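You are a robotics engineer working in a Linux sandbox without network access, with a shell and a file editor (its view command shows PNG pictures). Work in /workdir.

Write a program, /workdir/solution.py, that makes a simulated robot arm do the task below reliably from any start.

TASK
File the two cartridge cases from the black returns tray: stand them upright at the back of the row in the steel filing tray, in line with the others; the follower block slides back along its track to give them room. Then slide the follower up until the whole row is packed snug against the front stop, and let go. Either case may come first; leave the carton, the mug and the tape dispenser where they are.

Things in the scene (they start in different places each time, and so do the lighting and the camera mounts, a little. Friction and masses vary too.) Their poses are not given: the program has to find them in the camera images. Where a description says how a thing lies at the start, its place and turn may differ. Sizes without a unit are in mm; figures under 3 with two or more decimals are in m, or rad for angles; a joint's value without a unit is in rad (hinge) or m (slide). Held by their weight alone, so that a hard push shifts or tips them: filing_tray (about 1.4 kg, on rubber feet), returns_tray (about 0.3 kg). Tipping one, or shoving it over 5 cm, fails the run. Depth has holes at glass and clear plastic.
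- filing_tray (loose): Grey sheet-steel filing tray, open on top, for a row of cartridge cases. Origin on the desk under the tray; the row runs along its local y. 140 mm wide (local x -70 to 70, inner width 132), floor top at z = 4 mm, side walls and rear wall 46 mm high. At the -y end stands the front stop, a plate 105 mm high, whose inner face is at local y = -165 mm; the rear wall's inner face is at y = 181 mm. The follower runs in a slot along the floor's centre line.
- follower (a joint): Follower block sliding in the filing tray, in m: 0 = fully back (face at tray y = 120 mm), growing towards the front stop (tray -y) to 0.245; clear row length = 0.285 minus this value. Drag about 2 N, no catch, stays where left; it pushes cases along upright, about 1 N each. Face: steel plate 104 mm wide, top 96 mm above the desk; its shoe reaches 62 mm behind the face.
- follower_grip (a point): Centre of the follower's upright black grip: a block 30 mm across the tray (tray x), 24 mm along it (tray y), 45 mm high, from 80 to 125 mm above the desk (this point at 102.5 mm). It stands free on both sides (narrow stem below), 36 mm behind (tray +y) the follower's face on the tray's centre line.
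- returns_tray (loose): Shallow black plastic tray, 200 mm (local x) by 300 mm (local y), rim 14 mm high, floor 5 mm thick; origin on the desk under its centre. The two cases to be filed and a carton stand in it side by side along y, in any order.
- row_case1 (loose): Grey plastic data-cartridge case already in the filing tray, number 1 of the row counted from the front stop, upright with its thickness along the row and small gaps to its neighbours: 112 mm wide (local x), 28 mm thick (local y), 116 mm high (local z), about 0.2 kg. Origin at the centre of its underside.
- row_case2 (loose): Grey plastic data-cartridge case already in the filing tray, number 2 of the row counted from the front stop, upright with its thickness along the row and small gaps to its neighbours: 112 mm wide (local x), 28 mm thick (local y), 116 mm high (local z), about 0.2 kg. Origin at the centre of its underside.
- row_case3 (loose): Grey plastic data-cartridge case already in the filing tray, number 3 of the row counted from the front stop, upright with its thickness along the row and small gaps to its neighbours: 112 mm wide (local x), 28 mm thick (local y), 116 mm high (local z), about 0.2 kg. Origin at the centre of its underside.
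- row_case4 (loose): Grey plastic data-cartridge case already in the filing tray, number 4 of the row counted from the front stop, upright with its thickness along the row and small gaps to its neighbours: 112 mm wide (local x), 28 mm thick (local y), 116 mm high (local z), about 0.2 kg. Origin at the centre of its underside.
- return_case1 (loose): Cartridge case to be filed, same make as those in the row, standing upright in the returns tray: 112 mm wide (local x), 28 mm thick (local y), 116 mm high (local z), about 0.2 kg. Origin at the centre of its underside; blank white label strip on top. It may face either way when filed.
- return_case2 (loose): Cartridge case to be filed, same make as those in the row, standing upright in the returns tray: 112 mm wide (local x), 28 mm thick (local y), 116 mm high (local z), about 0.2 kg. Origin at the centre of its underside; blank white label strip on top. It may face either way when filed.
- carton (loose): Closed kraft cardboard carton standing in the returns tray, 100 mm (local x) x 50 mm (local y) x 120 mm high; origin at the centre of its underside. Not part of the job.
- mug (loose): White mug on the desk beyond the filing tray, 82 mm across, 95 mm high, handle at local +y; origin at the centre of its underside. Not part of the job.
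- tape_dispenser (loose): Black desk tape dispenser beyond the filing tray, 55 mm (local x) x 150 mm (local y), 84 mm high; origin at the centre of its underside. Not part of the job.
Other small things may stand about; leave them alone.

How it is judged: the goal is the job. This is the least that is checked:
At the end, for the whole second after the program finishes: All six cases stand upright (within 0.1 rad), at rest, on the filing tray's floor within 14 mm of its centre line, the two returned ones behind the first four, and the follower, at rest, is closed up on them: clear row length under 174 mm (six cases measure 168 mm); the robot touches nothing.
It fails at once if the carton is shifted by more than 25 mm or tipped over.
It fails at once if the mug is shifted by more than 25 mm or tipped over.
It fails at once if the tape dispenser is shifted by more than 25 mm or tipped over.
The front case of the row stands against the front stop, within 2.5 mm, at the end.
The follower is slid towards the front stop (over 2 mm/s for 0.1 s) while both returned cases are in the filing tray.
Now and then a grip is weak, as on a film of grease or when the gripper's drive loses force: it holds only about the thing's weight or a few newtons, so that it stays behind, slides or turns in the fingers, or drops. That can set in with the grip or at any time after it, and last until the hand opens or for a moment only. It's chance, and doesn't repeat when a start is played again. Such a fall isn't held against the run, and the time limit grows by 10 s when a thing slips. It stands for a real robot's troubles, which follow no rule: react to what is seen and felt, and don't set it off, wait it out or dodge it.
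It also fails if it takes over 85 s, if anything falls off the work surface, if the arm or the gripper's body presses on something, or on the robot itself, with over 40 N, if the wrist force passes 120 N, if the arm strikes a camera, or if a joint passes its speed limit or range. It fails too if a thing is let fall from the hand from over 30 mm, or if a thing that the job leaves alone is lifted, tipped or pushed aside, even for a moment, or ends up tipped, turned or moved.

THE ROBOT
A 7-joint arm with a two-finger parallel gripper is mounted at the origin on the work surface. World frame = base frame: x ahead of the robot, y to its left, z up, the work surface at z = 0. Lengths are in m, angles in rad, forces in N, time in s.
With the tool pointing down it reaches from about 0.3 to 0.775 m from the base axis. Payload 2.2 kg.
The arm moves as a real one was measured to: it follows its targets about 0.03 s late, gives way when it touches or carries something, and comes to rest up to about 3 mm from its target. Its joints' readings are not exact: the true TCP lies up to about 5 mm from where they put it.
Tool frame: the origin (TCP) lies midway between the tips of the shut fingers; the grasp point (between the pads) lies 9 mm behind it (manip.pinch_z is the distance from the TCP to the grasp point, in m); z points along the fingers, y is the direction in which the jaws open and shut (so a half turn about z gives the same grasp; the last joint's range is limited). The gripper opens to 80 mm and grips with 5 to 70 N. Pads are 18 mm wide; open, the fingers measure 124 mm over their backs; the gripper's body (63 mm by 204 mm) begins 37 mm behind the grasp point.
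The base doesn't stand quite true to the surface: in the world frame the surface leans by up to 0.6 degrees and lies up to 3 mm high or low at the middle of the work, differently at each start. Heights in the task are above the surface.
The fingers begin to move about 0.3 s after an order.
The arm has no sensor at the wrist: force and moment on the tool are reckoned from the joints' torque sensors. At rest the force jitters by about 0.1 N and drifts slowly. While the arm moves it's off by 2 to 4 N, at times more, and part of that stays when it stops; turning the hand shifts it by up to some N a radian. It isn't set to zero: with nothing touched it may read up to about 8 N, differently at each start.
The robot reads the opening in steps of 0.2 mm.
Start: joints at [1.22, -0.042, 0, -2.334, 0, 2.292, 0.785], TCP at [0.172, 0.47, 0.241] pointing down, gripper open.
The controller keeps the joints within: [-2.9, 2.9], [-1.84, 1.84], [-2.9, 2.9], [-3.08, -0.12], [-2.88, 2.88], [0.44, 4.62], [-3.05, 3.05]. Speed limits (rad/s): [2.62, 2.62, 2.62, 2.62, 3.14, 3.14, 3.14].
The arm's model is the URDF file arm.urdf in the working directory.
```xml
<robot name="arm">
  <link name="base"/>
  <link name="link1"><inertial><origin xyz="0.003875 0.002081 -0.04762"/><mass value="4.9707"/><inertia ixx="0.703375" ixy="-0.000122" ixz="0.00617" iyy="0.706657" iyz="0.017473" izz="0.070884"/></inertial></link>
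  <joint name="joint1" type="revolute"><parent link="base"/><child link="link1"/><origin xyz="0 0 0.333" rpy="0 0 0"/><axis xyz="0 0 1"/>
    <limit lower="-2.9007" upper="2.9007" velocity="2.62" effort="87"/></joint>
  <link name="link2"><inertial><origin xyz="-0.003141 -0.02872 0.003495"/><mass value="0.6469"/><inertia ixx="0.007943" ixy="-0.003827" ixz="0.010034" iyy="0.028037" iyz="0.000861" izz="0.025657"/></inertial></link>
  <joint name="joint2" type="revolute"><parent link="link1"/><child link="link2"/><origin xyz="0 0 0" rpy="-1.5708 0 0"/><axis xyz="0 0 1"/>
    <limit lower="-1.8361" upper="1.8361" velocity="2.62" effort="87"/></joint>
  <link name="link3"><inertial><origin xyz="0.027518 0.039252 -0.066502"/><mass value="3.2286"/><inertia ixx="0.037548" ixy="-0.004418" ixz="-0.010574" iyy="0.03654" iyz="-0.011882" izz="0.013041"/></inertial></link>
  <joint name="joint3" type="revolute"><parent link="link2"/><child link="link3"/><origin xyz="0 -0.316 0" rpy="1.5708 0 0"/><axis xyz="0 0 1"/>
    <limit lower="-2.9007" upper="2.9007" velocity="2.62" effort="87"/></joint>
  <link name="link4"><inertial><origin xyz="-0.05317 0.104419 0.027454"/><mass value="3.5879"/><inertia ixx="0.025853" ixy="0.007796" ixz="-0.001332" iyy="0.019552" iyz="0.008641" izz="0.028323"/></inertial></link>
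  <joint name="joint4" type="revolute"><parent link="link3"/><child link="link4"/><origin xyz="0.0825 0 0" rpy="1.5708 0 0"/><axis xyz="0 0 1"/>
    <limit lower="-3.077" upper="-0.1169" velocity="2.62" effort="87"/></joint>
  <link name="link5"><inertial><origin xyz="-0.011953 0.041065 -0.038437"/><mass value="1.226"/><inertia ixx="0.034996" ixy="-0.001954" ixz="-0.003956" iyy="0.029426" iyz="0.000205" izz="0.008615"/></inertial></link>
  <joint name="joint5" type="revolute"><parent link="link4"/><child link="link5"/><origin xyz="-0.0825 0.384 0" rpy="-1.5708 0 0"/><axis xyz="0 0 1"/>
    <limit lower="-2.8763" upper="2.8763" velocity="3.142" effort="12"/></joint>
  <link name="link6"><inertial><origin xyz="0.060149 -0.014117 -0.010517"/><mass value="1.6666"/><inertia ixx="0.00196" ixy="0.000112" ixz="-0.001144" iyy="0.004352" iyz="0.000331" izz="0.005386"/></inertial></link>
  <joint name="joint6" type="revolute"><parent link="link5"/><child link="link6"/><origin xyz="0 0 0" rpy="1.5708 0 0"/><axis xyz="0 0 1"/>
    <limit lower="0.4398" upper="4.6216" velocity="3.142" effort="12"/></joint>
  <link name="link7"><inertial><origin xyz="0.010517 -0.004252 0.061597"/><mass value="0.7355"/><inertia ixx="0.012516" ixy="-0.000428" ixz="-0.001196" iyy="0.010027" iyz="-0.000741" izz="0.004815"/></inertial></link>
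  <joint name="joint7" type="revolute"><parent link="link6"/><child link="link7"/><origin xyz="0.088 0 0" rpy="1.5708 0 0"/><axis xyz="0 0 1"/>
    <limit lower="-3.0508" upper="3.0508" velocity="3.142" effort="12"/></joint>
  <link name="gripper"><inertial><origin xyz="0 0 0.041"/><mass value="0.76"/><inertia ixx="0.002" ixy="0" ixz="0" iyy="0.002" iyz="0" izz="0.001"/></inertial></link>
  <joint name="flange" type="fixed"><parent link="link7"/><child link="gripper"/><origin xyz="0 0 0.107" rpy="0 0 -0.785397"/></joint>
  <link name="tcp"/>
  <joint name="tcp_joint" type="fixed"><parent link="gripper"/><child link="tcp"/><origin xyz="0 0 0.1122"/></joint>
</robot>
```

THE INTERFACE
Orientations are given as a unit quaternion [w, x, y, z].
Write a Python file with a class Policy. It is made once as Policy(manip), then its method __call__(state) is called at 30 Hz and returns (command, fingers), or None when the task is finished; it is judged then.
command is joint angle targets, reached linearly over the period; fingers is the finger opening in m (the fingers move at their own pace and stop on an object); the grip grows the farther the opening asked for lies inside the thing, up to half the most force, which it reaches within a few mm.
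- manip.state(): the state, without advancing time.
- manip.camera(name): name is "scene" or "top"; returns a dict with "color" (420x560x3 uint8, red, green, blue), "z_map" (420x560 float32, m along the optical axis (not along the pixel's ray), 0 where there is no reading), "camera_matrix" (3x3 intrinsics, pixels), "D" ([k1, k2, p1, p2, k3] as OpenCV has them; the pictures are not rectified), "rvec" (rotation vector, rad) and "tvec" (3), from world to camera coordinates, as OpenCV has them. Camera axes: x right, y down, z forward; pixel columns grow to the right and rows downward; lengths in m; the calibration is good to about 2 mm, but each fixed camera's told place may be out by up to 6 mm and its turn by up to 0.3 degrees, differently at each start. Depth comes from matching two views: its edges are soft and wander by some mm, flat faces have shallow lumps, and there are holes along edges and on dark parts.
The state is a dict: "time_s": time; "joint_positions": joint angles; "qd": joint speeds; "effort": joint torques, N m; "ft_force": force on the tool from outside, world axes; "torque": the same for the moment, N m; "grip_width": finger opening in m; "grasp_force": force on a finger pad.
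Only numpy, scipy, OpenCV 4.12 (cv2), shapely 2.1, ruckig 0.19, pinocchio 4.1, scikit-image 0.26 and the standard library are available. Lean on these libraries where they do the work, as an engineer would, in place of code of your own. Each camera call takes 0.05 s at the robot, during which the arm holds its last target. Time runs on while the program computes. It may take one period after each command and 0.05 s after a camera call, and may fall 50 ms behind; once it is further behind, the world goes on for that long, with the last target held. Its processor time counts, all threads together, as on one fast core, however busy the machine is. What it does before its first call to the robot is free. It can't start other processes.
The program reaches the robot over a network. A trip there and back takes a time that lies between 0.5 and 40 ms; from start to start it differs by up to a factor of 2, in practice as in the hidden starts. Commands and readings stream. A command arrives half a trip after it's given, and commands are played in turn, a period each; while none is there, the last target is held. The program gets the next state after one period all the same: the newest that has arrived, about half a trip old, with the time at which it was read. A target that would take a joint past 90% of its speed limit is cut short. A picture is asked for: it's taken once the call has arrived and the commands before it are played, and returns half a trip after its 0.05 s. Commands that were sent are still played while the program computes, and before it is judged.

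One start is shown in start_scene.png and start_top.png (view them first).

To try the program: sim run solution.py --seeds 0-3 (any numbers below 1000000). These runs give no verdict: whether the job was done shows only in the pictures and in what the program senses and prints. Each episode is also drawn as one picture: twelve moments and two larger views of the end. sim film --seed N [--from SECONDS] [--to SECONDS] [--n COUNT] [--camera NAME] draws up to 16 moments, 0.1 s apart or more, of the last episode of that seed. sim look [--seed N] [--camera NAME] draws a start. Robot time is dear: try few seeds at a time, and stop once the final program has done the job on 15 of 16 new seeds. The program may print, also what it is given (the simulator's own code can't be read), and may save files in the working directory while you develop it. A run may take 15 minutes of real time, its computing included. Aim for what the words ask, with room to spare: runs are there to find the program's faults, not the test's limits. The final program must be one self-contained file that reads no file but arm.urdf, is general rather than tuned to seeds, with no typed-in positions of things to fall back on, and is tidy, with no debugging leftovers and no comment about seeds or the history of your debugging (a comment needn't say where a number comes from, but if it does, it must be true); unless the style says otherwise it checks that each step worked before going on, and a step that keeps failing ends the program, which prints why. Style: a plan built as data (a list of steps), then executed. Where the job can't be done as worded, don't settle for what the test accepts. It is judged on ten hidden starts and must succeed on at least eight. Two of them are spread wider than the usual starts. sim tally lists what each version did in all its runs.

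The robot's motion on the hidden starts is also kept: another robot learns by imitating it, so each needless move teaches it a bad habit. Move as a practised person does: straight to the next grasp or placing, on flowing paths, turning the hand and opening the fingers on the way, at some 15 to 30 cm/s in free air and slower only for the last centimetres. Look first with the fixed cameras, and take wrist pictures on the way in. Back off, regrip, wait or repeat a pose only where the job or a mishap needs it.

View /workdir/start_scene.png

View /workdir/start_top.png

```bash
cd /workdir; ls -la; sim --help; sim run --help; sim film --help; sim look --help; nproc; python3 -c "import cv2, pinocchio, ruckig, matplotlib; print('ok')"
```

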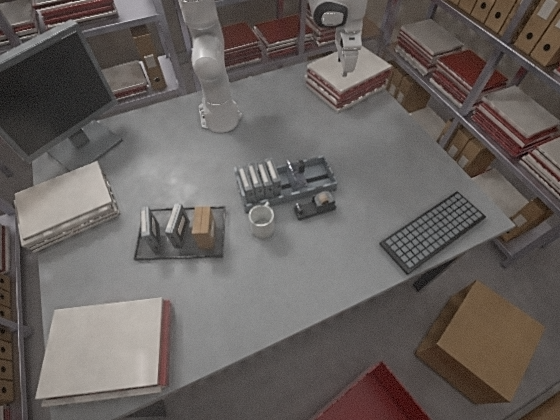

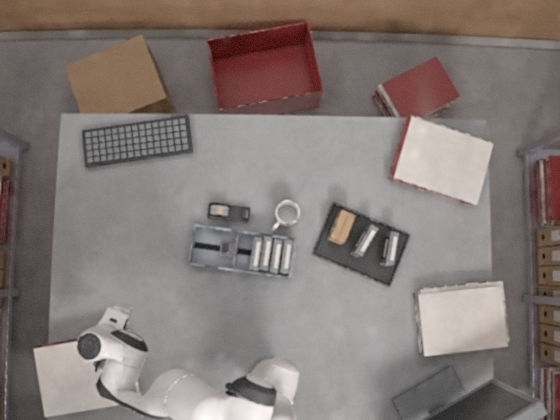

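```text
total 688
drwxr-xr-x  3 agent agent   4096 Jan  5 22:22 .
drwxr-xr-x 23 root  root    4096 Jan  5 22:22 ..
-rw-r--r--  1 agent agent   3568 Jan  1  1970 arm.urdf
drwxr-xr-x  2 agent agent   4096 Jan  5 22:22 pics
-rw-r--r--  1 agent agent 382957 Jan  1  1970 start_scene.png
-rw-r--r--  1 agent agent 300042 Jan  1  1970 start_top.png
usage: sim [-h] {run,look,film,tally} ...

positional arguments:
  {run,look,film,tally}

options:
  -h, --help            show this help message and exit
usage: sim run [-h] [--seeds SEEDS] [--film] program

positional arguments:
  program

options:
  -h, --help     show this help message and exit
  --seeds SEEDS
  --film
usage: sim film [-h] [--seed SEED] [--from START] [--to STOP] [--n N]
                [--camera CAMERA]

options:
  -h, --help       show this help message and exit
  --seed SEED
  --from START
  --to STOP
  --n N
  --camera CAMERA
usage: sim look [-h] [--seed SEED] [--camera CAMERA]

options:
  -h, --help       show this help message and exit
  --seed SEED
  --camera CAMERA
4
Traceback (most recent call last):
  File "<string>", line 1, in <module>
    import cv2, pinocchio, ruckig, matplotlib; print('ok')
    ^^^^^^^^^^^^^^^^^^^^^^^^^^^^^^^^^^^^^^^^^
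ModuleNotFoundError: No module named 'matplotlib'
```

```bash
cd /workdir; mkdir -p data; cat > grab.py <<'E'
import numpy as np, pickle, time, os
class Policy:
    def __init__(s, manip):
        s.m=manip
        fr={n:[manip.camera(n) for _ in range(4)] for n in ("top","scene")}
        st=manip.state()
        key="%08d"%int(abs(fr['top'][0]['tvec'][0])*1e8%1e8)
        pickle.dump((fr,st),open(f"data/cap_{key}.pkl","wb"))
        print("KEY",key, st, manip.pinch_z, [a for a in dir(manip) if a[0]!='_'])
    def __call__(s,st): return None
E
time sim run grab.py --seeds 0-7; ls data pics
```

```text
seed 0: ran (1.9 s)
  peaks (forces smoothed over 0.04 s; joint_speed as a share of its limit): {'wrist_N': 0.03, 'joint_speed': 0.0}
  printed:
    KEY 00252352 {'time_s': 0.5917, 'joint_positions': array([ 1.21972015e+00, -4.24650176e-02,  9.50486420e-05, -2.33651626e+00,
            3.99600679e-05,  2.29218996e+00,  7.85417244e-01]), 'qd': array([-9.20243969e-05, -3.11255849e-04,  4.11762407e-04,  6.75747671e-04,
            8.92381805e-04,  5.53903333e-04,  3.25821790e-04]), 'effort': array([  0.74045003, -28.27367733,   0.66348974,  21.88594271,
             0.67551437,   2.28966319,  -0.05769153]), 'ft_force': array([ 1.75068879,  1.83842631, -2.87887351]), 'torque': array([ 0.20664276, -0.41782187, -0.11040994]), 'grasp_force': 0.0, 'grip_width': 0.080442} 0.0088 ['Unreachable', 'camera', 'pinch_z', 'state']
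seed 1: ran (1.92 s)
  peaks (forces smoothed over 0.04 s; joint_speed as a share of its limit): {'wrist_N': 0.04, 'joint_speed': 0.0}
  printed:
    KEY 02795127 {'time_s': 0.6167, 'joint_positions': array([ 1.21976129e+00, -4.24680735e-02,  8.58717607e-05, -2.33653338e+00,
            4.19169240e-05,  2.29221394e+00,  7.85391731e-01]), 'qd': array([ 0.00071417, -0.00031725, -0.00065201,  0.00013361,  0.00045342,
           -0.00110345, -0.00040929]), 'effort': array([  0.34732401, -27.41060647,   0.32931707,  23.0953211 ,
             0.40380607,   3.12795759,  -0.04689559]), 'ft_force': array([-0.26062652, -3.02763084, -0.697613  ]), 'torque': array([-0.12320058,  0.03978116, -0.13053636]), 'grasp_force': 0.0, 'grip_width': 0.080442} 0.0088 ['Unreachable', 'camera', 'pinch_z', 'state']
seed 2: ran (1.84 s)
  peaks (forces smoothed over 0.04 s; joint_speed as a share of its limit): {'wrist_N': 0.03, 'joint_speed': 0.0}
  printed:
    KEY 01023107 {'time_s': 0.5333, 'joint_positions': array([ 1.21972895e+00, -4.24912738e-02,  1.11652806e-04, -2.33650542e+00,
            2.30715028e-05,  2.29218334e+00,  7.85409355e-01]), 'qd': array([ 0.00043087,  0.00046417, -0.00029922, -0.00021566, -0.00021363,
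            0.00012303, -0.00074364]), 'effort': array([ 3.05355239e-02, -2.85494026e+01, -4.15956296e-03,  2.28052064e+01,
            2.82160806e-01,  2.83253566e+00,  3.98953422e-02]), 'ft_force': array([-0.03705577, -0.0922589 , -2.64491045]), 'torque': array([ 0.09819864,  0.18586925, -0.00768756]), 'grasp_force': 0.0, 'grip_width': 0.080442} 0.0088 ['Unreachable', 'camera', 'pinch_z', 'state']
seed 3: ran (1.92 s)
  peaks (forces smoothed over 0.04 s; joint_speed as a share of its limit): {'wrist_N': 0.03, 'joint_speed': 0.0}
  printed:
    KEY 00793241 {'time_s': 0.6167, 'joint_positions': array([ 1.21966156e+00, -4.24901062e-02,  1.13201819e-04, -2.33653115e+00,
            5.29021114e-05,  2.29219368e+00,  7.85416737e-01]), 'qd': array([ 2.96534634e-04,  9.20971810e-04, -5.40588205e-05,  5.42065695e-04,
            1.73214798e-04, -3.78702877e-05, -4.08074614e-04]), 'effort': array([ 7.57210648e-01, -2.61085229e+01,  7.16723591e-01,  2.03221190e+01,
            5.14411697e-01,  2.14803026e+00,  2.45931704e-02]), 'ft_force': array([1.17443104, 0.77253949, 1.97017828]), 'torque': array([ 0.11460065, -0.11905767, -0.01271628]), 'grasp_force': 0.0, 'grip_width': 0.080442} 0.0088 ['Unreachable', 'camera', 'pinch_z', 'state']
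seed 4: ran (1.92 s)
  peaks (forces smoothed over 0.04 s; joint_speed as a share of its limit): {'wrist_N': 0.03, 'joint_speed': 0.0}
  printed:
    KEY 00981873 {'time_s': 0.6083, 'joint_positions': array([ 1.21974490e+00, -4.25023714e-02,  8.44632158e-05, -2.33653832e+00,
            2.07996879e-05,  2.29218951e+00,  7.85418057e-01]), 'qd': array([-3.96283019e-04,  2.22368665e-04, -7.59268069e-05, -4.63222212e-04,
           -4.29297734e-04, -9.78494551e-05, -7.45597734e-04]), 'effort': array([ -1.50631392, -27.62190356,  -1.55088467,  23.15866139,
            -0.19407035,   3.27622567,  -0.1941355 ]), 'ft_force': array([-3.94867358, -1.16919016, -0.75609099]), 'torque': array([-0.11556805,  0.62253278, -0.24115414]), 'grasp_force': 0.0, 'grip_width': 0.080442} 0.0088 ['Unreachable', 'camera', 'pinch_z', 'state']
seed 5: ran (1.9 s)
  peaks (forces smoothed over 0.04 s; joint_speed as a share of its limit): {'wrist_N': 0.03, 'joint_speed': 0.0}
  printed:
    KEY 01009322 {'time_s': 0.5917, 'joint_positions': array([ 1.21971607e+00, -4.24637850e-02,  9.39164853e-05, -2.33651779e+00,
            3.55099862e-05,  2.29217638e+00,  7.85402799e-01]), 'qd': array([-9.23844829e-05, -7.90591256e-05,  7.50260898e-04,  6.56205322e-04,
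           -3.79720611e-04,  7.59612599e-04,  6.65950157e-04]), 'effort': array([ -0.19384454, -27.97362604,  -0.25177251,  22.89352912,
             0.8359091 ,   3.31414278,   0.40344149]), 'ft_force': array([-0.40712843, -1.70217325, -0.75003933]), 'torque': array([-0.50277881, -0.00505929,  0.3278849 ]), 'grasp_force': 0.0, 'grip_width': 0.080442} 0.0088 ['Unreachable', 'camera', 'pinch_z', 'state']
seed 6: ran (1.84 s)
  peaks (forces smoothed over 0.04 s; joint_speed as a share of its limit): {'wrist_N': 0.03, 'joint_speed': 0.0}
  printed:
    KEY 01513875 {'time_s': 0.5333, 'joint_positions': array([ 1.21973875e+00, -4.24797691e-02,  8.77123895e-05, -2.33653902e+00,
            3.63877412e-05,  2.29219598e+00,  7.85413935e-01]), 'qd': array([-6.58689229e-04, -7.97808248e-04,  6.82191227e-04, -5.47743661e-04,
            1.77444824e-05,  6.91399360e-05,  2.78730716e-04]), 'effort': array([ -0.93039481, -26.60551855,  -0.97889573,  20.45542959,
             0.52118875,   1.90153724,   0.30877364]), 'ft_force': array([-0.18989605,  3.02052011,  0.12192283]), 'torque': array([0.40415248, 0.00107065, 0.24809957]), 'grasp_force': 0.0, 'grip_width': 0.080442} 0.0088 ['Unreachable', 'camera', 'pinch_z', 'state']
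seed 7: ran (1.91 s)
  peaks (forces smoothed over 0.04 s; joint_speed as a share of its limit): {'wrist_N': 0.04, 'joint_speed': 0.0}
  printed:
    KEY 00393266 {'time_s': 0.6, 'joint_positions': array([ 1.21970939e+00, -4.24585575e-02,  1.00306127e-04, -2.33650118e+00,
            4.73093652e-05,  2.29218521e+00,  7.85416291e-01]), 'qd': array([-0.00025701,  0.00104774,  0.00013428, -0.00020415,  0.00100906,
            0.00022911,  0.0004344 ]), 'effort': array([  0.80132945, -27.39998647,   0.73124801,  22.23107154,
             0.58069116,   2.93853588,   0.07055592]), 'ft_force': array([ 0.60489604, -1.85009259, -0.01930988]), 'torque': array([-0.22255502, -0.07000344, -0.00349292]), 'grasp_force': 0.0, 'grip_width': 0.080442} 0.0088 ['Unreachable', 'camera', 'pinch_z', 'state']
8 run
data:
cap_00252352.pkl
cap_00393266.pkl
cap_00793241.pkl
cap_00981873.pkl
cap_01009322.pkl
cap_01023107.pkl
cap_01513875.pkl
cap_02795127.pkl

pics:

real	0m11.428s
user	0m0.022s
sys	0m0.007s
```

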